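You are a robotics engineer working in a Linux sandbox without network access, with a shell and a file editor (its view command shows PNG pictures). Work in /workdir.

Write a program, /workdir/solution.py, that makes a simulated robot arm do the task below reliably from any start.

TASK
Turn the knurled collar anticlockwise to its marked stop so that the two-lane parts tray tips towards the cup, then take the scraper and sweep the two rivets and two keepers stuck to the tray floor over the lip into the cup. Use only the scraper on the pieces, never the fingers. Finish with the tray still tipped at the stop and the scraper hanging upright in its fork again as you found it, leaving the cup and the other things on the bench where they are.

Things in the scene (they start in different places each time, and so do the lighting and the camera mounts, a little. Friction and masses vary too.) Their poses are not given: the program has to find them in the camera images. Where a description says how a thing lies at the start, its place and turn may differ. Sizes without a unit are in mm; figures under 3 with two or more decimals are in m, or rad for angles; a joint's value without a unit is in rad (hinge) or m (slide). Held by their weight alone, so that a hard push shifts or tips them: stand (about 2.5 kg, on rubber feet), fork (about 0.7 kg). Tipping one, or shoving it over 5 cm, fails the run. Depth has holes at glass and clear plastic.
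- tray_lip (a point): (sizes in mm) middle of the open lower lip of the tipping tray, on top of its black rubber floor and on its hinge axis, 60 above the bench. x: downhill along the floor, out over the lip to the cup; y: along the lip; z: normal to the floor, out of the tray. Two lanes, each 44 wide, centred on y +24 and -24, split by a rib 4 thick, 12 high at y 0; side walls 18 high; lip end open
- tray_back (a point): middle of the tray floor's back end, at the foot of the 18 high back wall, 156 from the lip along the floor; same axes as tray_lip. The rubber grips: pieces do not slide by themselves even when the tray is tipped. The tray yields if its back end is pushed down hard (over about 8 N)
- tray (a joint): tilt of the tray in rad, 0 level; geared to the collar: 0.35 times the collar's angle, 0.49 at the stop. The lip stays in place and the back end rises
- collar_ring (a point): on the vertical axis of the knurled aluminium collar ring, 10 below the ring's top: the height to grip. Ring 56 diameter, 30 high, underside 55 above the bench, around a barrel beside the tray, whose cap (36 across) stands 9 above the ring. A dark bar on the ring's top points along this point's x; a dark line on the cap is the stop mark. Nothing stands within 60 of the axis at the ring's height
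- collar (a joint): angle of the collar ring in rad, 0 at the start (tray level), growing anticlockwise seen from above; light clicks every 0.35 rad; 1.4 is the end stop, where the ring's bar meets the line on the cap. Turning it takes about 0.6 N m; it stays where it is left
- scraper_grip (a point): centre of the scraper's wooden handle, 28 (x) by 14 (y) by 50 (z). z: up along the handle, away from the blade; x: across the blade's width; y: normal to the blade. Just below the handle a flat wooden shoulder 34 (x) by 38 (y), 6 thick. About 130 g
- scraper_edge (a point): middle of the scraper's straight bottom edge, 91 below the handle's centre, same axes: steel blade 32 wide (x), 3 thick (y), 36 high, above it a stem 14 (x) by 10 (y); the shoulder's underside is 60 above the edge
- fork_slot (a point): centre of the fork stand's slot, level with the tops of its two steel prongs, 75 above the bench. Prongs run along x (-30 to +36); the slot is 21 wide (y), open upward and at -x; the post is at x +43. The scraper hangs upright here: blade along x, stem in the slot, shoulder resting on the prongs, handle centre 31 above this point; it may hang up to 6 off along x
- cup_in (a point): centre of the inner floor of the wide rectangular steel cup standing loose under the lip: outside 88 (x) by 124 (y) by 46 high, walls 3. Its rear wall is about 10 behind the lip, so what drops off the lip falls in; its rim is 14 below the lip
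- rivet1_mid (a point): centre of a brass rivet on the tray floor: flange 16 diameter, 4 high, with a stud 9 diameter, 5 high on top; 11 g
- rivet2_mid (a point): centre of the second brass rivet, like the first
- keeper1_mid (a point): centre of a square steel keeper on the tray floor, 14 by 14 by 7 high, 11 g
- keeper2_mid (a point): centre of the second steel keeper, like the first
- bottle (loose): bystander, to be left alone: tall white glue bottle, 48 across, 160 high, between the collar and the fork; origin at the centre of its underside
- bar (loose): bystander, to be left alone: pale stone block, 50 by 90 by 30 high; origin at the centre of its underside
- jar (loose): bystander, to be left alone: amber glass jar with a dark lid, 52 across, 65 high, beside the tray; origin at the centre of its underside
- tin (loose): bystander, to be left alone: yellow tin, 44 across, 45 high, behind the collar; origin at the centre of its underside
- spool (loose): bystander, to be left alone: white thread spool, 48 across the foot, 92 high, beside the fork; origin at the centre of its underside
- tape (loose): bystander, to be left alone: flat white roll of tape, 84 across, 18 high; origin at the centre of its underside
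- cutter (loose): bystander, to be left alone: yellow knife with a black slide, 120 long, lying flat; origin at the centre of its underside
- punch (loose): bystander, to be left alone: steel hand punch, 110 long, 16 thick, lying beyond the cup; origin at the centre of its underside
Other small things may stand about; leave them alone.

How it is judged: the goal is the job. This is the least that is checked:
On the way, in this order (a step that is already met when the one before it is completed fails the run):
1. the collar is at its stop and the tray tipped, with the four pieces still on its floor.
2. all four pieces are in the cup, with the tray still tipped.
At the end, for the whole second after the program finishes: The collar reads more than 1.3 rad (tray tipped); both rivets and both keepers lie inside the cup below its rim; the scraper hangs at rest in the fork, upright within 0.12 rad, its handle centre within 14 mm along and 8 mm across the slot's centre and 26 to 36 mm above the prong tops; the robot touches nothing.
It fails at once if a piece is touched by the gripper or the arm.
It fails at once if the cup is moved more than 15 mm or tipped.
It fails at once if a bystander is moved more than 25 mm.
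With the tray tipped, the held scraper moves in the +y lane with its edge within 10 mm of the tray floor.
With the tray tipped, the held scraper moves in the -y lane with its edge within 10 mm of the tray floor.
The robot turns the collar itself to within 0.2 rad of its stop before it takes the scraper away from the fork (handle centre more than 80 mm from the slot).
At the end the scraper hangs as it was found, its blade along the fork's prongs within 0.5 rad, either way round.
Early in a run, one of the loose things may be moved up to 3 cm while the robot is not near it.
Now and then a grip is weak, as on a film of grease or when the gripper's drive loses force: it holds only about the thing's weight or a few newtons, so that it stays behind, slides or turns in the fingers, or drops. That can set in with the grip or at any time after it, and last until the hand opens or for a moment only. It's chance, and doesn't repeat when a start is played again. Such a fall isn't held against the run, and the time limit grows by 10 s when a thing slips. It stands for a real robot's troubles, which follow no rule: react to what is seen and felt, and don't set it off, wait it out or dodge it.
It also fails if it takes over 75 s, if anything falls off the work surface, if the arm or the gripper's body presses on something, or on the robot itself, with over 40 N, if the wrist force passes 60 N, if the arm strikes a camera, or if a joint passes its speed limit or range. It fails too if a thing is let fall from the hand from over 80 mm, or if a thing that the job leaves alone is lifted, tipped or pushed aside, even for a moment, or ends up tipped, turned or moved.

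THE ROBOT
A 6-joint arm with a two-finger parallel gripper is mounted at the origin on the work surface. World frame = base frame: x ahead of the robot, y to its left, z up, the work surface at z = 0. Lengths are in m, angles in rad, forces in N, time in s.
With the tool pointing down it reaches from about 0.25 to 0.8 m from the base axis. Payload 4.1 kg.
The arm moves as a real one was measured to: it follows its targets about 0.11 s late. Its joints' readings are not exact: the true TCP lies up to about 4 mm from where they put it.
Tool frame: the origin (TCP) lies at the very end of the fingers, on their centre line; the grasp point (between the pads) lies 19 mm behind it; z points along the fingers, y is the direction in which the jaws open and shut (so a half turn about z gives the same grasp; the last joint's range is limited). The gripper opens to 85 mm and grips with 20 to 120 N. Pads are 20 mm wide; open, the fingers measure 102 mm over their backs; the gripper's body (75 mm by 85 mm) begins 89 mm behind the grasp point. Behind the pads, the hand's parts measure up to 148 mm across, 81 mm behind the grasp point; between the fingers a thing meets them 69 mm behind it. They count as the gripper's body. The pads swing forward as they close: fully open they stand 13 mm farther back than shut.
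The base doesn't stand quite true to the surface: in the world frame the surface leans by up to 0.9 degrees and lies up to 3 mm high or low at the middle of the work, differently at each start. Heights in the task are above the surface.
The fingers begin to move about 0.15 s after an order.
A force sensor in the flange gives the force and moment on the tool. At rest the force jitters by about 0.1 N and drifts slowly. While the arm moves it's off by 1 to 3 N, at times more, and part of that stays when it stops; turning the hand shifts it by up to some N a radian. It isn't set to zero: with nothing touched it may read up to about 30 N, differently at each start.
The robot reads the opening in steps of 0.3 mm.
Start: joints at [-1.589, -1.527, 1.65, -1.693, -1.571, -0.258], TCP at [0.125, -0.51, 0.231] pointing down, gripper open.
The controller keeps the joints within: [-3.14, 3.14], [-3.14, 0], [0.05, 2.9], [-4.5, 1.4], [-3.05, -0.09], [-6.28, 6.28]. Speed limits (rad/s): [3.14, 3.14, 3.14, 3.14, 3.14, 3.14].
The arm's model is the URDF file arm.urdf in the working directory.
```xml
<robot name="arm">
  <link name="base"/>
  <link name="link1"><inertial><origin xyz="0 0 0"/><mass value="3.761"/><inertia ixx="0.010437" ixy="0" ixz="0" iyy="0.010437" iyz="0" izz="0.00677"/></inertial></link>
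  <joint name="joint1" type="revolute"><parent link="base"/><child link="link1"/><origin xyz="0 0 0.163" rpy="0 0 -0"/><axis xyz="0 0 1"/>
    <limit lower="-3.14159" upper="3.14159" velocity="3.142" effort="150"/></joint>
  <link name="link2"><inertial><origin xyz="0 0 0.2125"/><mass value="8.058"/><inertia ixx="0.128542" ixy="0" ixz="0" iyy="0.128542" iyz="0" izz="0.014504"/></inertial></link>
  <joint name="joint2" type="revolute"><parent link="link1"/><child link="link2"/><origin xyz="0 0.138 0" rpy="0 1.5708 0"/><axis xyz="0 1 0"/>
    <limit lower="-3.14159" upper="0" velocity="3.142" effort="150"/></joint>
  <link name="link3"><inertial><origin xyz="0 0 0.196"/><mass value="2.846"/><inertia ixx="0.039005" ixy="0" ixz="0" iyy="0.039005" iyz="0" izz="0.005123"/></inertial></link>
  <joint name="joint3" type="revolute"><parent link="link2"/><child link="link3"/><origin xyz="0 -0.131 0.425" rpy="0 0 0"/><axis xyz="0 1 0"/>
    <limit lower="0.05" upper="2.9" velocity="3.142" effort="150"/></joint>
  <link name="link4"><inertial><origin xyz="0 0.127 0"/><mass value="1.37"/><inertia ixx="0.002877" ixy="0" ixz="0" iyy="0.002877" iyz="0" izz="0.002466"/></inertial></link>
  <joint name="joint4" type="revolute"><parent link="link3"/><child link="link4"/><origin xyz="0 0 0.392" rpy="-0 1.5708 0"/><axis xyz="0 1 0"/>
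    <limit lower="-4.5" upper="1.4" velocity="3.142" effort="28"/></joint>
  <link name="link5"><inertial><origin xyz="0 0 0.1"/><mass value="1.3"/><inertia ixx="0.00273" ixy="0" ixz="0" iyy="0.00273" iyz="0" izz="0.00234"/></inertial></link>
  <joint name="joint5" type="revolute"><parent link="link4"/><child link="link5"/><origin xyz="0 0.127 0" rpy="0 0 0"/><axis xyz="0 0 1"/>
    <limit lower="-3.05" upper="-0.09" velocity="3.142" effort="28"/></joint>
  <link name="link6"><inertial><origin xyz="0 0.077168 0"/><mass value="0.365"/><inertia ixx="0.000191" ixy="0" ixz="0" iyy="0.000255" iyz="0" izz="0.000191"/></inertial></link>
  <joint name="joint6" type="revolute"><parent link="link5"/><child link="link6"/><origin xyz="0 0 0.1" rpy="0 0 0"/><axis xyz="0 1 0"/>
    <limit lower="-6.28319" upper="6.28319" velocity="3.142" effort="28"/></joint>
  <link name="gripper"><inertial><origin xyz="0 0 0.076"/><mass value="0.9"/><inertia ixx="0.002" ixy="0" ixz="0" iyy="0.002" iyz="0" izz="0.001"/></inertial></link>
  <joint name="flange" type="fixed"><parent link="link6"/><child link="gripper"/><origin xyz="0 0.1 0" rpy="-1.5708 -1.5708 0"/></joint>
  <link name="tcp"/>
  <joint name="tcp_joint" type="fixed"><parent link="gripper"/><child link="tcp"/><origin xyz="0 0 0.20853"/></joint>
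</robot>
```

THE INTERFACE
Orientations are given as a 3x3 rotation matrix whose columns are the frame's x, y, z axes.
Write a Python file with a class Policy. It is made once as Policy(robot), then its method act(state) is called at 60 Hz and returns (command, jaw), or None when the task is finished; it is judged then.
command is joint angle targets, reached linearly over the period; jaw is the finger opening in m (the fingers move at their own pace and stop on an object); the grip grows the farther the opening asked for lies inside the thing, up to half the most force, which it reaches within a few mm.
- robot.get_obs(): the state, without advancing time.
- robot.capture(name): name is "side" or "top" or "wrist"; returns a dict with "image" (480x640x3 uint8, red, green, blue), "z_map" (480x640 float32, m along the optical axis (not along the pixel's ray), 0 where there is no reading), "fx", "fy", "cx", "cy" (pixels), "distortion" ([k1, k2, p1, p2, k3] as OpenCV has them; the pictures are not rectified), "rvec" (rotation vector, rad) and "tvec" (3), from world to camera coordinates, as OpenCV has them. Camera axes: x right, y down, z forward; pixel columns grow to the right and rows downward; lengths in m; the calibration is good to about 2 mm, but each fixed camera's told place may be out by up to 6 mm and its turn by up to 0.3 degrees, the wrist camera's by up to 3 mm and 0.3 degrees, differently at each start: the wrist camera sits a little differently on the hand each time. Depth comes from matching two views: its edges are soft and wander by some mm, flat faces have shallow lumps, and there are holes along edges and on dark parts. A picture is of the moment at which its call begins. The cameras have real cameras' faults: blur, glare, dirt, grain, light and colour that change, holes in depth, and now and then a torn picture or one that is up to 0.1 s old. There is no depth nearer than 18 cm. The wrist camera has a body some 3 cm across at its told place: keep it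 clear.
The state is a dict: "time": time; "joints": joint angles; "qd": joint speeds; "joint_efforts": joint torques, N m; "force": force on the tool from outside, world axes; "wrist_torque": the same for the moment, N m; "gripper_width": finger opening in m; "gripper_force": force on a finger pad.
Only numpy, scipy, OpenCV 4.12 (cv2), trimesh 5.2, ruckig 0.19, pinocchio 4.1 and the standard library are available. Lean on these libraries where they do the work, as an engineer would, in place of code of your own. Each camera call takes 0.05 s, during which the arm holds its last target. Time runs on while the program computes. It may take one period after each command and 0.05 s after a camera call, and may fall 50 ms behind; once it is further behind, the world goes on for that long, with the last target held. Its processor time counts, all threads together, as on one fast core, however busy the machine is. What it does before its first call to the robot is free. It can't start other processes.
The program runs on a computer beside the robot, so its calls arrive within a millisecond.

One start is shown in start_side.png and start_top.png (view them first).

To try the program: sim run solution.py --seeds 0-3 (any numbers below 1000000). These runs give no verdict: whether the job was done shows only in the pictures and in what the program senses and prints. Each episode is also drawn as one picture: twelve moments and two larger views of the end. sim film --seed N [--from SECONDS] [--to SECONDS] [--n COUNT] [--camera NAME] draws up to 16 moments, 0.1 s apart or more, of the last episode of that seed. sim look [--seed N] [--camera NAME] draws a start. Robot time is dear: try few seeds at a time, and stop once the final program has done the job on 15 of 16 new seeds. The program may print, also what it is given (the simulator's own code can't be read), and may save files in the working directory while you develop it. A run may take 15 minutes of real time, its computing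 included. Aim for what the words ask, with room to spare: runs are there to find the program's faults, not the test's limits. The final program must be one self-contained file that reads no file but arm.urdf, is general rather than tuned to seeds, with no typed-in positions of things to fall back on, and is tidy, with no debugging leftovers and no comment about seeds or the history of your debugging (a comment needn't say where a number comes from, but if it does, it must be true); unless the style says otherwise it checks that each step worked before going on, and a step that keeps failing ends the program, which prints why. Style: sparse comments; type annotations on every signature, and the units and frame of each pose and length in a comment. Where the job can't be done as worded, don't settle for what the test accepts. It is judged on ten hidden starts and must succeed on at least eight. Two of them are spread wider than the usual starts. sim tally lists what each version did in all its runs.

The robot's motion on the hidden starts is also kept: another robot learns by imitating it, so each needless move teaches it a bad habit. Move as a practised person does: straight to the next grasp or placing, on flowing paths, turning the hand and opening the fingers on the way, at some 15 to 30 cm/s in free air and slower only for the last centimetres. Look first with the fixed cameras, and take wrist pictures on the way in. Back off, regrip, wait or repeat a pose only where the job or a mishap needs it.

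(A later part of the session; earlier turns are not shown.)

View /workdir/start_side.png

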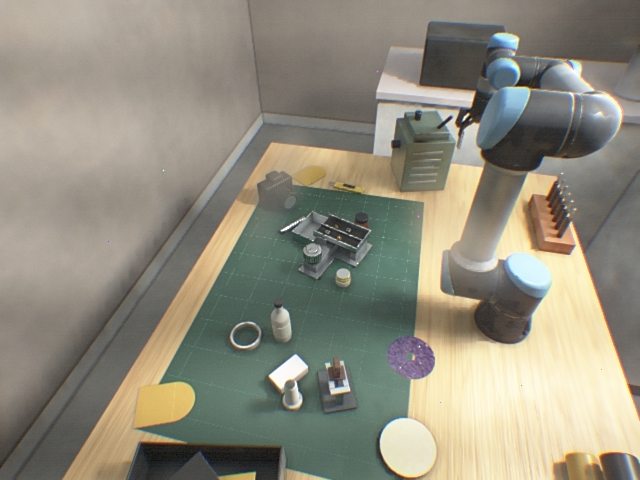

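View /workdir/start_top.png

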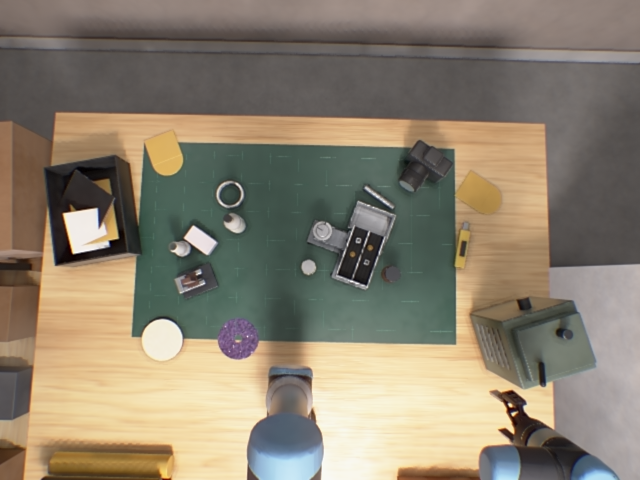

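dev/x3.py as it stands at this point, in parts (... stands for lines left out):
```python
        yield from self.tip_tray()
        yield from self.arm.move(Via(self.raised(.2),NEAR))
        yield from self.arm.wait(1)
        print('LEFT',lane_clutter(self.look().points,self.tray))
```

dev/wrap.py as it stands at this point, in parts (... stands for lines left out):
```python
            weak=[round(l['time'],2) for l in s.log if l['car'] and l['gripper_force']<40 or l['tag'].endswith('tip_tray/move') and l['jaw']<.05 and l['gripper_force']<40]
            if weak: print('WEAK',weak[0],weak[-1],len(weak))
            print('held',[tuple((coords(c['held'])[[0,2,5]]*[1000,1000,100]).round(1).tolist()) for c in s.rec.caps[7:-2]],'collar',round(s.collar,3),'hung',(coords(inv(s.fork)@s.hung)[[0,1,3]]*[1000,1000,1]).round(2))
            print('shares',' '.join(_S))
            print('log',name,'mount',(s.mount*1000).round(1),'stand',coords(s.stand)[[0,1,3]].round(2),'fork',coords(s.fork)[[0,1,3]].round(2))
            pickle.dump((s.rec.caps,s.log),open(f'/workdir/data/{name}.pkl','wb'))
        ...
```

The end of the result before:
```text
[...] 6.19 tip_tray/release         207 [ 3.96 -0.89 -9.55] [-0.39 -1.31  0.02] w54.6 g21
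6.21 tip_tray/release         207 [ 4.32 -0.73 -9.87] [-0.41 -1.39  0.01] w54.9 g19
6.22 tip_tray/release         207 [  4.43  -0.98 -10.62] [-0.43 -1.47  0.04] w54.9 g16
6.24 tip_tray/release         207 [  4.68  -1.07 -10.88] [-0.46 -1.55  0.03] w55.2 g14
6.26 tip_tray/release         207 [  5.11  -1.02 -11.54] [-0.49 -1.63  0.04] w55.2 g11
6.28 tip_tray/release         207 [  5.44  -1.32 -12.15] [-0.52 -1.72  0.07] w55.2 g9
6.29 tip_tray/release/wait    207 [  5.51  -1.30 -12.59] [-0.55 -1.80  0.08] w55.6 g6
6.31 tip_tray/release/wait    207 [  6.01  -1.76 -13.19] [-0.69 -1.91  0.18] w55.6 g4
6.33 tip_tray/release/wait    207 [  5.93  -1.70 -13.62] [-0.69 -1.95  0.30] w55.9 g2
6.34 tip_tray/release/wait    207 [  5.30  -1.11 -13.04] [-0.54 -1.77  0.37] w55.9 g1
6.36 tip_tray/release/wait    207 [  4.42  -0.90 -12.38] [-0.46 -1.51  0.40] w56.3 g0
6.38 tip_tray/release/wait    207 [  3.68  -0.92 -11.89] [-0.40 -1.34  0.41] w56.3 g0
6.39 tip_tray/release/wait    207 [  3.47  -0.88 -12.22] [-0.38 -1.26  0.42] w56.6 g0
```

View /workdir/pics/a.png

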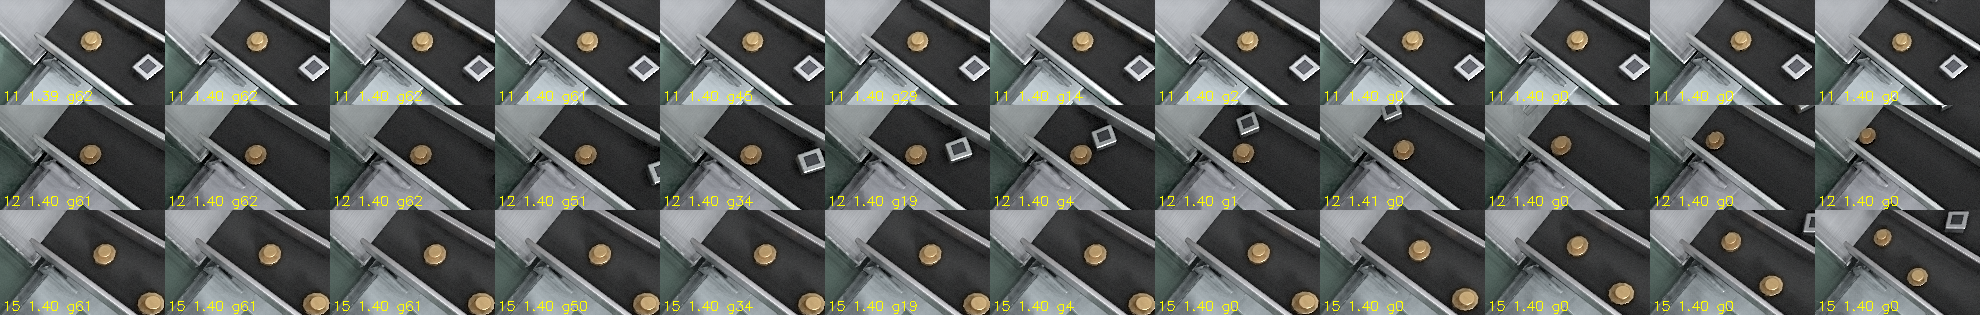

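```bash
cd /workdir; cp solution.py dev/v1_solution.py; cat > solution.py <<'E'
"""Tip the parts tray with its collar, sweep both lanes into the cup, hang the scraper back.

Units are m, rad, s and N unless a table says mm. A pose is a 4x4 matrix; `a @ b` places b in a's frame.
Tray, scraper and fork have the axes that the task gives them. The hand frame is the tool frame turned
over: origin at the TCP, x towards the wrist camera, y along the jaws, z up the fingers.
"""
from collections import deque
from collections.abc import Callable, Generator, Sequence
from dataclasses import dataclass
from functools import partial
from itertools import product
from typing import Any, NamedTuple

import cv2
import numpy as np
import pinocchio as pin
from scipy.interpolate import CubicHermiteSpline
from scipy.spatial import KDTree
from scipy.spatial.transform import Rotation

Array = np.ndarray
type Steps[T] = Generator[None, None, T]  # yields once per control period

DT = 1 / 60
FAST, NEAR, SWEEP, SLOW = 0.28, 0.16, 0.11, 0.045  # m/s
ACCEL = 0.8  # m/s^2
LEVER = 0.15  # m of path that one rad of hand turn counts for
TURN_OVER = np.diag([1.0, -1.0, -1.0, 1.0])  # hand pose in the tool frame
OPEN, AJAR = 0.085, 0.040  # m between the jaws
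FIRM = 30.0  # N on a pad; less is a weak grip

COLLAR_STOP, GEAR = 1.4, 0.35  # rad; tray tilt per collar angle
COLLAR_XY = (-0.050, 0.130)  # m, collar axis in the stand frame (level, on the bench under the lip)
LIP_Z, RING_Z, HANDLE_Z = 0.060, 0.075, 0.106  # m above the bench
CLEAR_Z = 0.190  # m above the bench, clears the bottle and the tipped tray
CARRY = CLEAR_Z - 0.015  # m, lift from its seat that brings the scraper's edge to that height
PAD_Z = 0.018  # m, z of a gripped thing in the hand frame
EDGE_Z = -0.091  # m, z of the blade's edge in the scraper frame
LANES = (-0.024, 0.024)  # m, y in the tray frame
START_X, TIGHT_X, END_X = -0.150, -0.153, 0.008  # m, x of the blade's edge in the tray frame
GAP = 0.002  # m from the floor up to the edge, half a rivet's flange
END_PITCH = -0.35  # rad from the floor's normal: the handle rights itself towards the lip

# Solids are boxes (x0, x1, y0, y1, z0, z1), mm in the part's own frame.
TRAY = np.array([(-159, 0, -49, 49, -5, 0), (-159, 0, 46, 49, 0, 18), (-159, 0, -49, -46, 0, 18),
                 (-159, 0, -2, 2, 0, 12), (-159, -156, -49, 49, 0, 18)]) / 1000
SCRAPER = np.array([(-14, 14, -7, 7, -25, 25), (-17, 17, -19, 19, -31, -25),
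                    (-7, 7, -5, 5, -55, -31), (-16, 16, -1.5, 1.5, -91, -55)]) / 1000
# The fork's origin is on the bench under the slot; the stand is a rough outline with the tray level.
FORK = np.array([(-30, 50, 10.5, 22, 69, 75), (-30, 50, -22, -10.5, 69, 75),
                 (36, 50, -22, 22, 8, 75), (-48, 60, -40, 40, 0, 8)]) / 1000
STAND = np.array([(-159, 0, -49, 49, 0, 65), (-75, -25, 49, 130, 0, 38),
                  (-74, -26, 106, 154, 0, 89)]) / 1000
LOADED_FORK = np.vstack([FORK, SCRAPER + HANDLE_Z * np.array([0, 0, 0, 0, 1, 1])])
# Outline of the open +y fingertip as the wrist camera sees it, mm in the hand frame.
FINGERTIP = np.array([(10, 49, 43), (10, 49, 13.5), (10, 42.7, 13.5), (-10, 42.7, 13.5), (-10, 42.7, 48)]) / 1000
# Balls (x, y, z, radius) around the hand behind its pads, the camera and the wrist, mm in the hand frame.
HAND = np.array([(0, 35, 55, 20), (0, -35, 55, 20), (0, 45, 95, 28), (0, -45, 95, 28), (0, 0, 135, 48),
                 (0, 0, 190, 48), (75, 0, 188, 22), (0, 0, 250, 50), (0, 0, 310, 65)]) / 1000


class Failure(Exception):
    """A step kept failing."""


class Dropped(Exception):
    """The scraper is neither in the hand nor known to be in its fork."""


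def pose(x: float = 0, y: float = 0, z: float = 0, yaw: float = 0, roll: float = 0, pitch: float = 0) -> Array:
    """Shift (m), then turn (rad) about the new z, x and y."""
    out = np.eye(4)
    out[:3, :3] = pin.rpy.rpyToMatrix(roll, 0, yaw) @ pin.rpy.rpyToMatrix(0, pitch, 0)
    out[:3, 3] = x, y, z
    return out


def coords(frame: Array) -> Array:
    """The arguments of pose() that give `frame`."""
    return np.r_[frame[:3, 3], Rotation.from_matrix(frame[:3, :3]).as_euler("ZXY")]


def inv(frame: Array) -> Array:
    return np.linalg.inv(frame)


def local(frame: Array, points: Array) -> Array:
    """Points (m) of the parent frame, expressed in `frame`."""
    return (points - frame[:3, 3]) @ frame[:3, :3]


def nearest_turn(angle: float, to: float) -> float:
    return to + (angle - to + np.pi) % (2 * np.pi) - np.pi


def thin(points: Array, count: int) -> Array:
    return points[np.linspace(0, len(points) - 1, min(count, len(points))).astype(int)]


# ---------------------------------------------------------------- perception

def box_offsets(boxes: Array, points: Array) -> Array:
    """Vectors (m, part frame) from the nearest box to each point."""
    axes = points.T[:, None]
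    offsets = axes - np.clip(axes, boxes.T[0::2, :, None], boxes.T[1::2, :, None])
    return offsets[:, (offsets ** 2).sum(0).argmin(0), np.arange(len(points))].T


def collar_offsets(points: Array) -> Array:
    """Vectors (m) from the collar to each point; origin on the bench under the collar's axis."""
    radius = np.hypot(points[:, 0], points[:, 1])[:, None] + 1e-9
    size = np.where(points[:, 2:] > 0.090, 0.018, 0.028)
    return np.c_[points[:, :2] * np.maximum(1 - size / radius, 0), points[:, 2] - np.clip(points[:, 2], 0.070, 0.094)]


def front_faces(boxes: Array, eye: Array) -> Array:
    """The faces, as flat boxes, that are turned towards `eye` (m, part frame)."""
    faces = []
    for box, axis in product(boxes, range(3)):
        side = np.clip(eye[axis], *box[2 * axis:2 * axis + 2])
        if side != eye[axis]:
            faces.append(np.r_[box[:2 * axis], side, side, box[2 * axis + 2:]])
    return np.array(faces)


@dataclass
class View:
    points: Array  # m, world
    brown: Array  # for each point, whether it has the colour of wood
    eye: Array  # m, the camera's place in the world
    hand: Array  # world pose at the moment of a wrist picture

    def only(self, keep: Array) -> "View":
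        return View(self.points[keep], self.brown[keep], self.eye, self.hand)

    def distance(self, solid: Array, place: Array) -> Array:
        """From each point to a solid with the world pose `place`, m."""
        return np.linalg.norm(box_offsets(solid, local(place, self.points)), axis=1)


def fit(solid: Array | None, view: View, guess: Array, free: Sequence[int], reach: float) -> tuple[Array, float]:
    """Lay a solid (None: the collar) on the points within `reach` (m) of its world pose `guess`, by robust ICP.

    `free` picks from x, y, z and the turns about them, in the part's frame.
    Returns the world pose and the share of those points that lie on the solid.
    """
    if solid is None:
        offsets_of, low, high = collar_offsets, np.array([-0.028, -0.028, 0.07]), np.array([0.028, 0.028, 0.094])
    else:
        offsets_of = partial(box_offsets, front_faces(solid, local(guess, view.eye)))
        low, high = solid[:, 0::2].min(0), solid[:, 1::2].max(0)
    near = local(guess, view.points)
    near = thin(near[np.all((near > low - reach) & (near < high + reach), axis=1)], 4000)
    near = thin(near[np.linalg.norm(offsets_of(near), axis=1) < reach], 1800)
    if len(near) < 60:
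        return guess, 0.0
    shift, free = np.eye(4), list(free)
    damping = np.diag(np.repeat([0.5, 1e-3], 3)[free])
    for scale in np.r_[np.geomspace(reach / 2, 0.001, 10), np.full(6, 0.001)]:
        points = local(shift, near)
        offsets = offsets_of(points)
        error = np.linalg.norm(offsets, axis=1)
        normals = offsets / (error[:, None] + 1e-9)
        rows = np.c_[normals, np.cross(points, normals)][:, free]
        weighted = rows.T / (1 + (error / scale) ** 2)
        twist = np.zeros(6)
        twist[free] = np.linalg.solve(weighted @ rows + damping, weighted @ error)
        shift = shift @ pin.exp6(twist).homogeneous
    return guess @ shift, float(np.mean(error < 0.002))


def find_bench(view: View, centre: Array, radius: float) -> Array:
    """World pose of the bench surface within `radius` of `centre` (m, world x and y); origin under the base."""
    flat = view.points[np.abs(view.points[:, 2]) < 0.03]
    flat = thin(flat[np.hypot(*(flat[:, :2] - centre).T) < radius], 3000)
    if len(flat) < 200:
        return np.eye(4)
    rows = np.c_[flat[:, :2], np.ones(len(flat))]
    error = np.abs(flat[:, 2] - np.median(flat[:, 2]))
    for _ in range(6):
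        keep = error <= 2.5 * np.median(error)
        plane = np.linalg.lstsq(rows[keep], flat[keep, 2], rcond=None)[0]
        error = np.abs(flat[:, 2] - rows @ plane)
    return pose(z=plane[2], roll=plane[1], pitch=-plane[0])


class HeightMap:
    """Heights (m) above the bench, on a grid over the arm's reach in the bench frame."""
    CELL, HALF, SIZE = 0.004, 1.1, 550  # m, m, cells a side

    def __init__(self, view: View, bench: Array) -> None:
        self.bench = bench
        points = local(bench, view.points).astype(np.float32)
        points = points[points[:, 2] > -0.02]
        self.z = np.full(self.SIZE ** 2, np.nan, np.float32)
        np.fmax.at(self.z, self.cells(points[:, 0], points[:, 1]), points[:, 2])

    def cells(self, x: Array, y: Array) -> Array:
        i, j = (np.clip((v + self.HALF) / self.CELL, 0, self.SIZE - 1).astype(np.int32) for v in (x, y))
        return i * self.SIZE + j

    def match(self, boxes: Array, peak: Sequence[float], near: Array | None = None) -> tuple[Array, float]:
        """World pose of an upright part, anywhere or close to the world pose `near`, and the misfit (0 to 1).

        `peak` is a point on top of the part (m, part frame); it is tried at every cell of its height.
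        """
        low, high = boxes[:, [0, 2]].min(0) - 0.012, boxes[:, [1, 3]].max(0) + 0.012
        spacing = np.sqrt(np.prod(high - low) / 300)
        x, y = np.mgrid[low[0]:high[0]:spacing, low[1]:high[1]:spacing].reshape(2, -1, 1)
        over = (x >= boxes[:, 0]) & (x <= boxes[:, 1]) & (y >= boxes[:, 2]) & (y <= boxes[:, 3])
        model = (over * boxes[:, 5]).max(1).astype(np.float32)
        weight = np.where(model > 0.03, 1, 0.4) * np.where(model > 0.085, 3, 1)
        offsets = (x + 1j * y).ravel() - complex(*peak[:2])

        i, j = np.divmod(np.flatnonzero(np.abs(self.z - peak[2]) < 0.013), self.SIZE)
        spots = (i + 1j * j + 0.5 + 0.5j) * self.CELL - self.HALF * (1 + 1j)
        if near is None:
            spots = spots[(np.abs(spots) > 0.25) & (np.abs(spots) < 0.85) & ((i + j) % 2 == 0)]
            yaws = np.arange(-np.pi, np.pi, 0.1)
        else:
            before = coords(inv(self.bench) @ near @ pose(*peak))
            spots = spots[np.abs(spots - complex(*before[:2])) < 0.05]
            yaws = before[3] + np.linspace(-0.24, 0.24, 13)
        if not len(spots):
            return self.bench, 1.0
        costs = []
        for yaw in yaws:
            at = (spots[:, None] + offsets * np.exp(1j * yaw)).astype(np.complex64)
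            error = np.minimum(np.abs(self.z[self.cells(at.real, at.imag)] - model) / 0.025, 1)
            costs.append(np.nan_to_num(error, nan=0.5) @ weight / weight.sum())
        k, n = np.unravel_index(np.argmin(costs), (len(yaws), len(spots)))
        found = pose(spots[n].real, spots[n].imag, yaw=yaws[k]) @ pose(-peak[0], -peak[1])
        return self.bench @ found, float(costs[k][n])


def intrinsics(shot: dict[str, Any]) -> Array:
    return np.array([[shot["fx"], 0, shot["cx"]], [0, shot["fy"], shot["cy"]], [0, 0, 1]])


def camera_pose(shot: dict[str, Any]) -> Array:
    """The camera's told world pose."""
    return inv(pin.SE3(cv2.Rodrigues(shot["rvec"])[0], np.asarray(shot["tvec"])).homogeneous)


def mount_error(shot: dict[str, Any], camera: Array) -> Array:
    """Shift (m) of the wrist camera from its told pose `camera`, both in the hand frame, by the open fingertips."""
    outline = np.vstack([np.linspace(a, b, 12)[1:-1] for a, b in zip(FINGERTIP, FINGERTIP[1:])])
    outline = np.vstack([outline, outline * [1, -1, 1]])
    image = cv2.GaussianBlur(np.log(shot["image"].astype(np.float32) + 20), (0, 0), 1.0)
    edges = np.sqrt(np.hypot(cv2.Sobel(image, -1, 1, 0), cv2.Sobel(image, -1, 0, 1)).sum(2))

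    def pixels(shift: Array) -> Array:
        return cv2.projectPoints(local(camera, outline - shift), np.zeros(3), np.zeros(3),
                                 intrinsics(shot), shot["distortion"])[0][:, 0]

    told = pixels(np.zeros(3))
    slope = np.stack([pixels(axis) - told for axis in 0.001 * np.eye(3)])
    shifts = np.mgrid[-5.2:5.3:0.4, -5.2:5.3:0.4, -5.6:5.7:0.8].reshape(3, -1).T  # mm
    at = (told + np.tensordot(shifts, slope, 1)).astype(np.float32)
    score = cv2.remap(edges, at, None, cv2.INTER_LINEAR).mean(1)
    return shifts[np.argsort(score)[-5:]].mean(0) / 1000


def rearmost_pieces(view: View, tray: Array) -> dict[float, float]:
    """For each lane with a piece in it, how far back the pieces reach (m, x in the tray frame)."""
    x, y, z = local(tray, view.points).T
    along, across = np.arange(-0.152, 0.004, 0.003), np.linspace(-0.0165, 0.0165, 12)
    found = {}
    for lane in LANES:
        raised = (z > 0.003) & (z < 0.017) & (np.abs(y - lane) < 0.017)
        cells = np.histogram2d(x[raised], y[raised] - lane, (along, across))[0] > 0
        rows = np.flatnonzero(cv2.erode(cells.astype(np.uint8), np.ones((3, 3)), borderValue=0).any(1))
        if len(rows):
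            found[lane] = along[rows[0] - 1]
    return found


def find_fallen(view: View) -> Array | None:
    """World pose of the scraper, lying any way, among points that belong to no known part."""
    wood = thin(view.points[view.brown], 1500)
    best, most = None, 200
    for _ in range(3):
        if len(wood) < 40:
            break
        cluster = max(KDTree(wood).query_ball_point(wood, 0.03), key=len)
        centre, wood = wood[cluster].mean(0), np.delete(wood, cluster, 0)
        near = view.only(np.linalg.norm(view.points - centre, axis=1) < 0.11)
        for yaw, pitch, spin in product(np.arange(8) * np.pi / 4, (0.5, np.pi / 2), (0, np.pi / 2)):
            guess = pose(*centre - [0, 0, 0.01], yaw, 0, pitch) @ pose(z=0.008, yaw=spin)
            if np.mean(near.distance(SCRAPER, guess) < 0.01) < 0.15:
                continue
            place, _ = fit(SCRAPER, near, guess, range(6), 0.02)
            on_it = near.distance(front_faces(SCRAPER, local(place, near.eye)), place) < 0.0015
            count = np.sum(on_it & (near.brown == (local(place, near.points)[:, 2] > -0.032)))
            if count > most:
                best, most = place, count
    if best is None:
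        return None
    best, share = fit(SCRAPER, view, best, range(6), 0.006)
    return best if share > 0.6 else None


# -------------------------------------------------------------------- motion

class Via(NamedTuple):
    hand: Array  # world pose
    speed: float  # m/s on the way there
    blend: float = 0.0  # m before the corner at which the path starts to round it


def plan(start: Array, velocity: Array, vias: Sequence[Via]) -> Array:
    """World coords() of the hand for each period, on a rounded path from the present motion to rest."""
    scale = np.array([1, 1, 1, LEVER, LEVER, LEVER])
    corners, speeds, blends = [start * scale], [], [0.0]
    for via in vias:
        corner = coords(via.hand)
        corner[3] = nearest_turn(corner[3], corners[-1][3] / LEVER)
        if np.linalg.norm(corner * scale - corners[-1]) > 5e-4:
            corners.append(corner * scale)
            speeds.append(via.speed)
            blends.append(via.blend)
    speed = float(np.linalg.norm(velocity * scale))
    ahead = corners[1] - corners[0] if speeds else np.zeros(6)
    if speed > 0.005 and ahead @ (velocity * scale) <= 0.995 * speed * np.linalg.norm(ahead):
        run_on = 0.55 * speed ** 2 / ACCEL + 0.001
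        corners.insert(1, (start + velocity / speed * run_on) * scale)
        speeds.insert(0, speed)
        blends.insert(1, run_on)
    if not speeds:
        return start[None]
    blends[-1] = 0.0

    legs = np.diff(corners, axis=0)
    cuts = legs / np.maximum(np.linalg.norm(legs, axis=1), np.add(blends[:-1], blends[1:]))[:, None]
    path, limit = [corners[0][None]], [np.array([speed])]
    t = np.linspace(0, 1, 25)[1:, None]
    for i, corner in enumerate(corners[1:]):
        here, entry = path[-1][-1], corner - cuts[i] * blends[i + 1]
        if np.linalg.norm(entry - here) > 1e-5:
            path.append(here + t * (entry - here))
            limit.append(np.full(len(t), speeds[i]))
        if blends[i + 1]:
            leave = corner + cuts[i + 1] * blends[i + 1]
            path.append((1 - t) ** 2 * entry + 2 * t * (1 - t) * corner + t ** 2 * leave)
            limit.append(np.linspace(speeds[i], speeds[i + 1], len(t)))
    path, limit = np.vstack(path), np.concatenate(limit)

    chords = np.diff(path, axis=0)
    ds = np.linalg.norm(chords, axis=1) + 1e-9
    s = np.r_[0, np.cumsum(ds)]
    curvature = 2 * np.linalg.norm(np.diff(chords / ds[:, None], axis=0), axis=1) / (ds[1:] + ds[:-1])
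    limit[1:-1] = np.minimum(limit[1:-1], np.sqrt(1.5 * ACCEL / (curvature + 1e-9)))
    limit[-1] = 0
    gain = 2 * ACCEL * s
    speeding_up = np.minimum.accumulate(limit ** 2 - gain) + gain
    slowing_down = np.minimum.accumulate((limit ** 2 + gain)[::-1])[::-1] - gain
    v = np.sqrt(np.minimum(speeding_up, slowing_down).clip(0))
    times = np.r_[0, np.cumsum(2 * ds / (v[1:] + v[:-1]))]
    along = CubicHermiteSpline(times, s, v)(np.minimum(np.arange(DT, times[-1] + DT, DT), times[-1]))
    return np.stack([np.interp(along, s, axis) for axis in path.T], 1) / scale


class Arm:
    """Turns hand paths into joint targets and keeps the latest readings."""

    def __init__(self, robot: Any) -> None:
        self.model = pin.buildModelFromUrdf("arm.urdf")
        self.data = self.model.createData()
        self.tcp = self.model.getFrameId("tcp")
        self.low, self.high = self.model.lowerPositionLimit + 0.03, self.model.upperPositionLimit - 0.03
        self.state = robot.get_obs()
        self.wrenches: deque[Array] = deque(maxlen=20)
        self.joints = np.array(self.state["joints"])
        self.target = coords(self.hand_at(self.joints))  # world
        self.velocity = np.zeros(6)
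        self.jaw = OPEN

    def sense(self, state: dict[str, Any]) -> None:
        self.state = state
        self.wrenches.append(np.r_[state["force"], state["wrist_torque"]])

    def hand_at(self, joints: Array) -> Array:
        """World pose."""
        pin.framesForwardKinematics(self.model, self.data, joints)
        return self.data.oMf[self.tcp].homogeneous @ TURN_OVER

    @property
    def hand(self) -> Array:
        """Measured world pose."""
        return self.hand_at(self.state["joints"])

    @property
    def aim(self) -> Array:
        """Commanded world pose."""
        return pose(*self.target)

    @property
    def wrench(self) -> Array:
        """Smoothed force (N) and moment (N m), world axes, bias included."""
        return np.mean(list(self.wrenches)[-4:], 0)

    @property
    def firm(self) -> bool:
        return self.state["gripper_force"] > FIRM

    def solve(self, hand: Array, joints: Array) -> Array:
        """Joint angles close to `joints` for the world pose `hand`."""
        goal = pin.SE3(hand @ TURN_OVER)
        for _ in range(3):
            jacobian = pin.computeFrameJacobian(self.model, self.data, joints, self.tcp)
            error = pin.log6(pin.SE3(self.hand_at(joints) @ TURN_OVER).actInv(goal)).vector
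            joints = joints + np.linalg.solve(jacobian.T @ jacobian + 1e-6 * np.eye(6), jacobian.T @ error)
        return joints

    def command(self) -> tuple[Array, float]:
        joints = self.solve(self.aim, self.joints)
        step = joints - self.joints
        self.joints = np.clip(self.joints + step / max(1, np.abs(step).max() / (2.4 * DT)), self.low, self.high)
        if np.abs(joints - self.joints).max() > 0.2:
            raise Failure("the path leaves the arm's reach")
        return self.joints, self.jaw

    def can_follow(self, *hands: Array) -> bool:
        """Whether a path through these world poses keeps the joints well within range and speed."""
        joints = self.joints
        for target in plan(self.target, np.zeros(6), [Via(hand, FAST) for hand in hands])[::4]:
            joints, before = self.solve(pose(*target), joints), joints
            if (np.any(joints < self.low + 0.1) or np.any(joints > self.high - 0.1) or joints[2] > 2.65
                    or np.abs(joints - before).max() > 4 * DT * 2.4):
                return False
        return True

    def move(self, *vias: Via, until: Callable[[], bool] = lambda: False) -> Steps[bool]:
        """Follow the vias (none: brake); True if `until` cut the move short, with the hand still under way."""
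        for target in plan(self.target, self.velocity, vias):
            self.velocity, self.target = (target - self.target) / DT, target
            yield
            if until():
                return True
        self.velocity = np.zeros(6)
        return False

    def approach(self, *vias: Via, short: float) -> Steps[None]:
        """Follow the vias until `short` (m) of the last one, and leave the hand under way."""
        yield from self.move(*vias, until=lambda: np.linalg.norm(self.target[:3] - vias[-1].hand[:3, 3]) < short)

    def feel(self, *vias: Via, newtons: float, ride: Array | None = None) -> Steps[bool]:
        """Follow the vias; stop and return False if the force changes by `newtons`.

        Pressed lightly along `ride` (unit vector, world), the hand gives way by up to 2 mm.
        """
        before, give = np.mean(self.wrenches, 0)[:3], 0.0
        for target in plan(self.target, self.velocity, vias):
            force = self.wrench[:3] - before
            if np.linalg.norm(force) > newtons:
                self.halt()
                return False
            if ride is not None:
                give = min(give + 0.003 * DT * max(force @ ride - 2, 0), 0.002)
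                target[:3] += give * ride
            self.velocity, self.target = (target - self.target) / DT, target
            yield
        self.velocity = np.zeros(6)
        return True

    def halt(self) -> None:
        """Give up the lead that the target has over the arm."""
        here = coords(self.hand)
        here[3] = nearest_turn(here[3], self.target[3])
        self.target, self.velocity = here, np.zeros(6)

    def wait(self, seconds: float, until: Callable[[], bool] = lambda: False) -> Steps[None]:
        self.velocity = np.zeros(6)
        for _ in range(round(seconds / DT)):
            yield
            if until():
                return

    def grip(self, width: float) -> Steps[bool]:
        """Close on a thing `width` (m) across, again if the grip is weak; True if the fingers stopped on it."""
        for attempt in range(3):
            if attempt:
                print("The grip is weak; closing again.")
                yield from self.release(width + 0.016)
            self.jaw = max(width - 0.014, 0)
            yield from self.wait(0.7, lambda: self.firm)
            yield from self.wait(0.05)
            if abs(self.state["gripper_width"] - width) > 0.006:
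                return False
            if self.firm:
                break
        return True

    def release(self, opening: float) -> Steps[None]:
        """Open to `opening` (m); returns once the pads are clear."""
        clear = min(self.state["gripper_width"] + 0.009, opening - 0.002)
        self.jaw = opening
        yield from self.wait(1.0, lambda: self.state["gripper_width"] > clear)

    def ease_off(self) -> Steps[None]:
        """Let the squeeze on the collar fade, and with it the twist left in the pads."""
        width, yaw = self.state["gripper_width"], self.target[3]
        for share in np.linspace(0, 1, round(0.6 / DT)):
            self.jaw = width - 0.001 + 0.0055 * share
            self.target[3] = yaw - 0.015 * share
            yield


# ----------------------------------------------------------------------- job

class Policy:
    def __init__(self, robot: Any) -> None:
        self.robot = robot
        self.arm = Arm(robot)
        self.rays: dict[str, Array] = {}
        self.told_mount = np.eye(4)  # wrist camera pose in the hand frame
        self.mount = np.zeros(3)  # m, hand frame: its true place less the told one
        self.clutter = np.empty((0, 3))  # m, world: what stands on the bench, fork and scraper aside
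        self.stand = self.tray = self.fork = np.eye(4)  # world poses
        self.hung = self.seat = np.eye(4)  # world poses of the scraper in the fork: as seen, and as it goes back
        self.held = np.eye(4)  # scraper pose in the hand frame
        self.carrying = False
        self.collar = 0.0  # rad
        self.lanes = list(LANES)  # still to sweep
        self.steps = self.job()

    def act(self, state: dict[str, Any]) -> tuple[Array, float] | None:
        self.arm.sense(state)
        try:
            if self.carrying and state["gripper_width"] < 0.006:
                self.steps.throw(Dropped())
            else:
                next(self.steps)
            return self.arm.command()
        except StopIteration:
            print("Done: the tray is tipped, both lanes are clear and the scraper hangs in its fork.")
        except Failure as reason:
            print(f"Stopped: {reason}.")
        return None

    def job(self) -> Steps[None]:
        self.survey()
        yield from self.tip_tray()
        lost = False
        for _ in range(7):
            try:
                if lost:
                    yield from self.recover()
                else:
                    if (yield from self.take_scraper()) and self.lanes:
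                        yield from self.sweep()
                    yield from self.hang_scraper()
                lost = False
            except Dropped:
                print("The scraper has got away; looking for it.")
                lost, self.carrying = True, False
                continue
            x, y, _, yaw, _, _ = coords(inv(self.fork) @ self.hung)
            if not self.lanes and abs(x) < 0.009 and abs(y) < 0.006 and abs(yaw) < 0.25:
                break
        else:
            raise Failure("the scraper keeps slipping")
        if self.collar < COLLAR_STOP - 0.04:
            print("The tray has sunk; turning the collar back to its stop.")
            yield from self.tip_tray()

    # -- seeing

    def look(self, camera: str = "wrist") -> View:
        shot = self.robot.capture(camera)
        if camera not in self.rays:
            pixels = np.mgrid[:480, :640][::-1].reshape(2, -1).T.astype(np.float32)
            flat = cv2.undistortPoints(pixels[:, None], intrinsics(shot), shot["distortion"])
            self.rays[camera] = np.c_[flat[:, 0], np.ones(len(flat))]
        place, depth = camera_pose(shot), shot["z_map"]
        hand = place @ inv(self.told_mount)
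        seen = depth > 0
        if camera == "wrist":
            place[:3, 3] += hand[:3, :3] @ self.mount
            seen[::2] &= depth[::2] < 0.27  # beyond the blade, a quarter of the pixels will do
            seen[:, ::2] &= depth[:, ::2] < 0.27
        seen = np.flatnonzero(seen)
        points = self.rays[camera][seen] * depth.ravel()[seen, None]
        red, green, _ = shot["image"].reshape(-1, 3)[seen].T
        return View(points @ place[:3, :3].T + place[:3, 3], red > 1.15 * green, place[:3, 3], hand)

    def see(self, find: Callable[[View], bool], what: str) -> Steps[View]:
        """Take a wrist picture in passing; stop for more only if `find` makes nothing of it."""
        for _ in range(5):
            view = self.look()
            if find(view):
                return view
            yield from self.arm.move()
            yield from self.arm.wait(0.1)
        raise Failure(f"the wrist camera cannot make out {what}")

    def survey(self) -> None:
        """Rough poses of stand and fork from the top camera, and the wrist camera's true place."""
        shots = [self.robot.capture("wrist") for _ in range(3)]
        self.told_mount = inv(self.arm.hand) @ camera_pose(shots[0])
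        self.mount = np.median([mount_error(shot, self.told_mount) for shot in shots], 0)
        for _ in range(5):
            view = self.look("top")
            heights = HeightMap(view, find_bench(view, np.array([0.5, 0]), 0.35))
            self.stand, stand_misfit = heights.match(STAND, (*COLLAR_XY, 0.091))
            self.fork, fork_misfit = heights.match(LOADED_FORK, (0, 0, 0.128))
            if max(stand_misfit, fork_misfit) < 0.42:
                self.hung = self.fork @ pose(z=HANDLE_Z)
                x, y, z = local(self.fork, view.points).T
                self.clutter = view.points[(z > 0.02) & (z < CLEAR_Z) & (np.hypot(x, y) > 0.06)]
                return
        raise Failure("the top camera does not show both the tray and the scraper in its fork")

    def find_collar(self, view: View) -> bool:
        heights = HeightMap(view, find_bench(view, self.stand[:2, 3], 0.25))
        stand, misfit = heights.match(STAND[1:], (*COLLAR_XY, 0.091), self.stand)
        collar, share = fit(None, view, stand @ pose(*COLLAR_XY), (0, 1), 0.010)
        if misfit > 0.45 or share < 0.8:
            return False
        self.stand = collar @ pose(yaw=coords(inv(collar) @ self.stand)[3]) @ inv(pose(*COLLAR_XY))
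        return True

    def find_tray(self, view: View) -> bool:
        """Update the tray's pose, and from it the stand's and the collar's angle."""
        hinge = self.stand @ pose(z=LIP_Z)
        near = local(hinge, view.points)
        near = thin(near[(np.abs(near[:, 0] + 0.085) < 0.05) & (np.abs(near[:, 1]) < 0.04)], 500)
        tilt = max(np.linspace(0, GEAR * COLLAR_STOP, 15),
                   key=lambda a: np.sum(np.abs(local(pose(pitch=a), near)[:, 2]) < 0.004))
        tray, share = fit(TRAY, view, hinge @ pose(pitch=tilt), range(6), 0.012)
        bench = find_bench(view, self.stand[:2, 3], 0.25)
        x, y, z, yaw, roll, tilt = coords(inv(bench) @ tray)
        if share < 0.72 or abs(z - LIP_Z) > 0.003 or abs(roll) > 0.025:
            return False
        self.tray, self.stand, self.collar = tray, bench @ pose(x, y, yaw=yaw), tilt / GEAR
        return True

    def find_hung(self, view: View) -> bool:
        """Update the poses of the fork and of the scraper hanging upright in it."""
        heights = HeightMap(view, find_bench(view, self.fork[:2, 3], 0.2))
        rough, misfit = heights.match(LOADED_FORK, (0, 0, 0.130), self.fork)
        if misfit > 0.36:
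            return False
        rough, _ = fit(LOADED_FORK, view, rough, (0, 1, 5), 0.006)
        height = local(rough, view.points)[:, 2]
        hung, share = fit(SCRAPER, view.only(height > 0.078), rough @ pose(z=HANDLE_Z), (0, 1, 5), 0.008)
        fork, fork_share = fit(FORK, view.only((height > 0.065) & (height < 0.077)), rough, (0, 1, 5), 0.008)
        if min(share, fork_share) < 0.7:
            return False
        self.fork, self.hung = fork, hung
        return True

    def find_held(self, view: View) -> bool:
        """Update the scraper's pose in the hand: it can slide and turn only in the pads' plane."""
        x, y, z = local(view.hand, view.points).T
        half = np.where(z > -0.002, self.arm.state["gripper_width"] / 2 - 0.001, 0.017)
        view = view.only((np.abs(x) < 0.11) & (np.abs(y) < half) & (z > -0.125))
        view = view.only(np.minimum(view.distance(TRAY, self.tray), view.distance(FORK, self.fork)) > 0.006)
        free = (0, 2, 4) if abs(self.held[1, 1]) > 0.7 else (1, 2, 3)
        found = []
        for slide, turn in product((0, 0.015, 0.03), (0, -0.25, 0.25, -0.5, 0.5)):
            found.append(fit(SCRAPER, view, view.hand @ pose(z=-slide, pitch=turn) @ self.held, free, 0.02))
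            if found[-1][1] > 0.8:
                break
        scraper, share = max(found, key=lambda pair: pair[1])
        if share < 0.6:
            return False
        self.held = inv(view.hand) @ scraper
        return True

    # -- world poses of the hand

    def raised(self, height: float) -> Array:
        """Where it is aimed now, brought up to at least `height` (m) above the bench."""
        return pose(z=max(height - local(self.stand, self.arm.target[:3])[2], 0)) @ self.arm.aim

    def at_collar(self, z: float) -> Array:
        """On the collar's axis, `z` (m) above the bench; the camera faces the tray at mid-turn."""
        return self.stand @ pose(*COLLAR_XY, z, self.collar - COLLAR_STOP / 2 - np.pi / 2)

    def at_handle(self, lift: float = 0) -> Array:
        """`lift` (m) above the grip on the hanging scraper, turned the way nearer to how it sweeps."""
        return self.hung @ pose(z=lift - PAD_Z, yaw=np.pi * (self.fork[:3, 0] @ self.stand[:3, 1] > 0))

    def at_fork(self, lift: float) -> Array:
        """Holding the scraper `lift` (m) above its seat."""
        return self.seat @ pose(z=lift) @ inv(self.held)

    def at_floor(self, x: float, y: float, z: float) -> Array:
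        """Holding the blade's edge at x, y, z (m, tray frame); square to the floor at the back wall."""
        pitch = np.interp(x, (START_X + 0.01, END_X), (0, END_PITCH))
        return self.tray @ pose(x, y, z, pitch=pitch) @ pose(z=-EDGE_Z, yaw=-np.pi / 2) @ inv(self.held)

    # -- doing

    def tip_tray(self) -> Steps[None]:
        arm = self.arm
        arm.jaw = OPEN
        yield from arm.approach(Via(self.raised(CLEAR_Z + 0.015), NEAR, 0.03), Via(self.at_collar(0.215), FAST, 0.05),
                                Via(self.at_collar(0.14), NEAR), short=0.022)
        for _ in range(4):
            yield from self.see(self.find_collar, "the collar")
            down = yield from arm.feel(Via(self.at_collar(0.112), NEAR, 0.02),
                                       Via(self.at_collar(RING_Z - PAD_Z), NEAR), newtons=12)
            if down and (yield from arm.grip(0.056)):
                torque, left = arm.wrench[5], COLLAR_STOP + 0.004 - self.collar
                if (yield from arm.move(Via(arm.aim @ pose(yaw=left), 1.4 * LEVER),
                                        until=lambda: torque - arm.wrench[5] > 1.6)):
                    arm.halt()
                yield from arm.ease_off()  # a jolt can set the pieces sliding
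            yield from arm.release(OPEN)
            yield from arm.approach(Via(self.raised(0.21), NEAR), short=0.05)
            yield from self.see(self.find_tray, "the tray")
            if self.collar > COLLAR_STOP - 0.03:
                return
            print(f"The collar is at {self.collar:.2f} rad, short of its stop; gripping again.")
            yield from arm.move(Via(self.at_collar(0.17), NEAR))
        raise Failure("the collar does not reach its stop")

    def take_scraper(self) -> Steps[bool]:
        """Grip the scraper and start to lift it out; False if the grip turns weak on the way."""
        arm = self.arm
        if np.hypot(*local(self.hung, arm.target[:3])[:2]) > 0.03:
            yield from arm.approach(Via(self.raised(CLEAR_Z + 0.02), NEAR, 0.045), Via(self.at_handle(0.13), FAST, 0.045),
                                    Via(self.at_handle(0.06), NEAR), short=0.025)
        for _ in range(3):
            yield from self.see(self.find_hung, "the scraper in its fork")
            arm.jaw = AJAR
            down = yield from arm.feel(Via(self.at_handle(0.045), NEAR, 0.015), Via(self.at_handle(), NEAR), newtons=10)
            if down and (yield from arm.grip(0.014)):
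                break
            yield from arm.release(OPEN)
            yield from arm.move(Via(self.at_handle(0.09), NEAR))
        else:
            raise Failure("the fingers cannot get hold of the scraper")
        self.held, self.carrying = pose(z=PAD_Z), True
        self.seat = self.fork @ pose(z=HANDLE_Z, yaw=np.pi * (arm.aim[:3, 0] @ self.fork[:3, 0] < 0))
        yield from arm.move(Via(self.at_handle(CARRY), FAST),
                            until=lambda: not arm.firm or local(self.at_handle(), arm.target[:3])[2] > 0.1)
        if not arm.firm:
            print("The grip has gone weak; putting the scraper back to grip it afresh.")
        return arm.firm

    def sweep(self) -> Steps[None]:
        """Clear the lanes; returns early if the scraper has to be gripped afresh."""
        arm = self.arm
        lead_in = [Via(self.at_handle(CARRY), FAST, 0.065), Via(self.at_floor(START_X, self.lanes[0], 0.075), FAST, 0.04)]
        tight = False
        for stroke in range(8):
            lane = self.lanes[0]
            yield from arm.approach(*lead_in, Via(self.at_floor(START_X, lane, 0.038), FAST), short=0.008)
            view = yield from self.see(lambda v: self.find_tray(v) and self.find_held(v), "the scraper over the tray")
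            _, _, z, _, _, turn = coords(self.held)
            if z < PAD_Z - 0.018 or abs(turn) > 0.3:
                print("The scraper has slipped in the fingers; gripping it afresh in the fork.")
                return
            pieces = rearmost_pieces(view, self.tray)
            if not pieces and not stroke and len(self.lanes) == len(LANES):
                print("No piece is on the tray: they seem to have slid off by themselves when it tipped.")
            start = TIGHT_X if tight or pieces.get(lane, 0) < START_X + 0.01 else START_X
            stroke_vias = [Via(self.at_floor(x, lane, GAP), SWEEP, 0.01) for x in np.linspace(START_X + 0.01, END_X, 5)]
            swept = yield from arm.feel(Via(self.at_floor(START_X + 0.001, lane, 0.022), NEAR, 0.008),
                                        Via(self.at_floor(start, lane, 0.011), SLOW * 1.5, 0.004),
                                        Via(self.at_floor(start, lane, GAP), SLOW, 0.002), *stroke_vias,
                                        newtons=7, ride=self.tray[:3, 2])
            tight = not swept
            if swept:
                self.lanes.pop(0)
            else:
                print("The blade caught on something; starting the lane again.")
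            edge = local(self.tray, (arm.aim @ self.held @ pose(z=EDGE_Z))[:3, 3])
            clear = self.at_floor(edge[0], edge[1], 0.042 if swept else 0.06)
            if self.lanes:
                lead_in = [Via(clear, NEAR, 0.02)]
                if not swept:
                    yield from arm.move(lead_in.pop())
                continue
            yield from arm.approach(Via(clear @ pose(z=0.02), NEAR), short=0.028)
            view = yield from self.see(self.find_tray, "the tray")
            self.lanes, lead_in = list(rearmost_pieces(view, self.tray)), []
            if not self.lanes:
                return
            print("A piece is still on the tray; sweeping again.")
            tight = True
        raise Failure("the lanes do not come clear")

    def hang_scraper(self) -> Steps[None]:
        arm = self.arm
        if np.hypot(*local(self.seat, (arm.aim @ self.held)[:3, 3])[:2]) > 0.02:
            carry = self.at_fork(CARRY)
            yield from arm.approach(Via(self.raised(local(self.stand, carry[:3, 3])[2]), FAST, 0.07),
                                    Via(carry, FAST, 0.06), Via(self.at_fork(0.07), NEAR), short=0.025)
        else:
            yield from arm.move()
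        for _ in range(3):
            yield from self.see(self.find_held, "the scraper in the hand")
            lift = local(self.at_fork(0), arm.target[:3])[2]
            vias = [Via(self.at_fork(z), NEAR, 0.01) for z in (0.068, 0.012) if z < lift]
            yield from arm.feel(*vias, Via(self.at_fork(0.001), SLOW), newtons=6)
            if local(self.at_fork(0), arm.target[:3])[2] < 0.006:
                break
            print("The scraper caught on the fork; lining it up again.")
            yield from arm.move(Via(pose(z=0.03) @ arm.aim, NEAR))
        else:
            raise Failure("the scraper does not go into the fork")
        self.carrying, self.hung = False, self.fork @ pose(z=HANDLE_Z)
        yield from arm.release(0.075)
        if arm.aim[2, 2] > 0.98:
            yield from arm.move(Via(arm.aim @ pose(z=0.085), NEAR))
        else:
            back = arm.aim @ pose(z=0.04)
            yield from arm.move(Via(back, NEAR, 0.02), Via(pose(z=0.07) @ back, NEAR, 0.03),
                                Via(self.at_handle(0.1), FAST))
        if not any(self.find_hung(self.look()) for _ in range(3)):
            raise Dropped

    def recover(self) -> Steps[None]:
        """Find the scraper and, unless it hangs in its fork, pick it up and hang it there."""
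        arm = self.arm
        arm.jaw = OPEN
        x, y, _, yaw, _, _ = coords(arm.hand)
        yield from arm.move()
        if np.hypot(*local(self.fork, arm.target[:3])[:2]) < 0.03:
            yield from arm.move(Via(self.raised(0.18), NEAR))
            yield from arm.wait(0.4, lambda: arm.state["gripper_width"] > 0.06)
            if any(self.find_hung(self.look()) for _ in range(2)):
                return
        for ahead in (-0.05, 0.05, -0.2):
            yield from arm.move(Via(self.raised(0.25), FAST, 0.03), Via(pose(x, y, 0.28, yaw) @ pose(x=ahead), FAST))
            yield from arm.wait(0.15)
            view = self.look()
            height = local(find_bench(view, arm.target[:2], 0.3), view.points)[:, 2]
            view = view.only((height > 0.004) & (height < CLEAR_Z))
            loose = view.only(np.minimum(view.distance(TRAY, self.tray), view.distance(FORK, self.fork)) > 0.003)
            if (scraper := find_fallen(loose)) is not None:
                break
        else:
            raise Failure("the fallen scraper is nowhere to be seen")
        obstacles = np.vstack([self.clutter, view.points[view.distance(SCRAPER, scraper) > 0.01]])
        hand, width = self.choose_pick(scraper, KDTree(obstacles))
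        arm.jaw = width + 0.03
        down = yield from arm.feel(Via(pose(z=0.1) @ hand @ pose(z=0.05), FAST, 0.04),
                                   Via(hand @ pose(z=0.05), NEAR, 0.02), newtons=25)
        down = down and (yield from arm.feel(Via(hand, SLOW), newtons=10))
        if not (down and (yield from arm.grip(width))):
            yield from arm.release(width + 0.03)
            yield from arm.move(Via(arm.aim @ pose(z=0.05), NEAR))
            raise Dropped
        self.carrying = True
        yield from self.hang_scraper()

    def choose_pick(self, scraper: Array, obstacles: KDTree) -> tuple[Array, float]:
        """Hand pose (world) and width (m) of a grip on the fallen scraper from which it can be hung upright.

        The hand slants half way between the scraper's axis and the vertical. Sets the held pose and the seat.
        """
        def room(hand: Array) -> float:
            centres = local(inv(hand), HAND[:, :3])
            gaps = np.minimum(obstacles.query(centres)[0], local(self.stand, centres)[:, 2]) - HAND[:, 3]
            return min(gaps.min(), 0.015)

        options = []
        for quarter, slant, half in product(range(4), np.linspace(0, 1.35, 10), range(2)):
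            turned = pose(yaw=quarter * np.pi / 2) @ pose(pitch=slant)
            axes = (scraper @ turned)[:3, :3]
            if abs(axes[2, 1]) > 0.45 or axes[2, 2] < 0.55:
                continue
            depth = np.clip((local(self.stand, scraper[:3, 3])[2] - 0.011) / axes[2, 2], -0.004, 0.012)
            held = inv(turned @ pose(z=-depth))
            seat = self.fork @ pose(z=HANDLE_Z, yaw=half * np.pi)
            hand, hanging = scraper @ inv(held), seat @ inv(held)
            worst_slant = max(slant, np.arccos(min(axes[2, 2], 1)))
            if (margin := min(room(hand), room(hanging))) > 0:
                options.append((worst_slant + 0.1 * (quarter % 2) - 30 * margin, held, seat, (0.014, 0.028)[quarter % 2]))
        for _, self.held, self.seat, width in sorted(options, key=lambda option: option[0]):
            hand = scraper @ inv(self.held)
            if self.arm.can_follow(pose(z=0.1) @ hand @ pose(z=0.05), hand, pose(z=0.27 - hand[2, 3]) @ hand,
                                   self.at_fork(CARRY), self.at_fork(0), self.at_fork(0.07), self.at_handle(0.1)):
                return hand, width
        raise Failure("the fallen scraper lies where the hand cannot pick it up and hang it")
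E
sed -i 's/lane_clutter/rearmost_pieces/; s/self.look().points/self.look()/' dev/x3.py
sed -i 's/for a,b in X/&/; s/range(len(log)-1) if log\[i\]\[.tag.\].startswith(.tip_tray\/release.) and not log\[i-1\]\[.tag.\].startswith(.tip_tray\/release.)/range(len(log)-1) if "ease" in log[i]["tag"][9:13] and "ease" not in log[i-1]["tag"][9:13]/' dev/slide.py
sed -i "s/print('shares',' '.join(_S))/print('shares',' '.join(_S[:30]))/" dev/wrap.py
bash dev/run.sh 6,11,15,16 | grep -v 'drawn\|printed'
```

```text
seed 6: ran (24.92 s, 0.17 s of it while the program computed)
  peaks (forces smoothed over 0.04 s; joint_speed as a share of its limit): {'wrist_N': 14.24, 'joint_speed': 0.44}
    Done: the tray is tipped, both lanes are clear and the scraper hangs in its fork.
    held [(0.0, 18.0, 0.0), (-0.1, 17.5, 0.9), (-0.2, 17.5, 0.6), (-0.2, 17.5, 0.6), (-0.4, 17.4, -0.1)] collar 1.395 hung [-0.07  1.62 -0.  ]
    shares m23 m26 m26 C97 T93 m20 L83 S92 F93 T88 S94 T92 S94 T96 S96 m22 L84 S91 F94
    log r28056 mount [-0.3 -0.6 -3.5] stand [ 0.6  -0.24 -0.08] fork [0.41 0.35 1.51]
seed 11: ran (26.15 s, 0.17 s of it while the program computed)
  peaks (forces smoothed over 0.04 s; joint_speed as a share of its limit): {'wrist_N': 12.8, 'joint_speed': 0.44}
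    No piece is on the tray: they seem to have slid off by themselves when it tipped.
    Done: the tray is tipped, both lanes are clear and the scraper hangs in its fork.
    held [(0.0, 18.0, 0.0), (-0.4, 17.4, 1.1), (-0.7, 17.4, 0.5), (-0.7, 17.4, 0.5), (-0.6, 17.4, 0.7)] collar 1.393 hung [-0.67  1.02 -0.01]
    shares m23 m29 m26 C97 T95 m21 L86 S92 F94 T94 S96 T94 S95 T96 S96 m24 L87 S93 F95
    log r07347 mount [ 1.7 -0.5 -0.6] stand [ 0.64 -0.22 -0.34] fork [0.39 0.45 1.18]
seed 15: ran (24.31 s, 0.17 s of it while the program computed)
  peaks (forces smoothed over 0.04 s; joint_speed as a share of its limit): {'wrist_N': 17.0, 'joint_speed': 0.44}
    Done: the tray is tipped, both lanes are clear and the scraper hangs in its fork.
    held [(0.0, 18.0, 0.0), (0.3, 17.4, 1.2), (0.2, 17.3, 1.0), (0.2, 17.3, 1.0), (0.1, 17.2, 0.4)] collar 1.394 hung [-0.59 -1.32 -0.05]
    shares m25 m28 m26 C97 T89 m21 L81 S92 F92 T87 S94 T95 S94 T95 S96 m23 L84 S89 F93
    log r86577 mount [-0.6 -4.  -3. ] stand [ 0.56 -0.2  -0.33] fork [0.35 0.31 1.88]
seed 16: ran (23.8 s, 0.18 s of it while the program computed)
  peaks (forces smoothed over 0.04 s; joint_speed as a share of its limit): {'wrist_N': 13.5, 'joint_speed': 0.44}
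    Done: the tray is tipped, both lanes are clear and the scraper hangs in its fork.
    held [(0.0, 18.0, 0.0), (-0.3, 17.4, 0.5), (-0.1, 17.4, 1.2), (-0.1, 17.4, 1.2), (-0.3, 17.4, 0.3)] collar 1.393 hung [-0.15  1.91  0.02]
    shares m25 m28 m27 C97 T91 m21 L84 S93 F89 T88 S95 T93 S95 T97 S96 m23 L85 S92 F92
    log r32920 mount [ 1.3 -1.8 -2.6] stand [ 0.63 -0.11 -0.3 ] fork [0.37 0.29 1.39]
4 run
```

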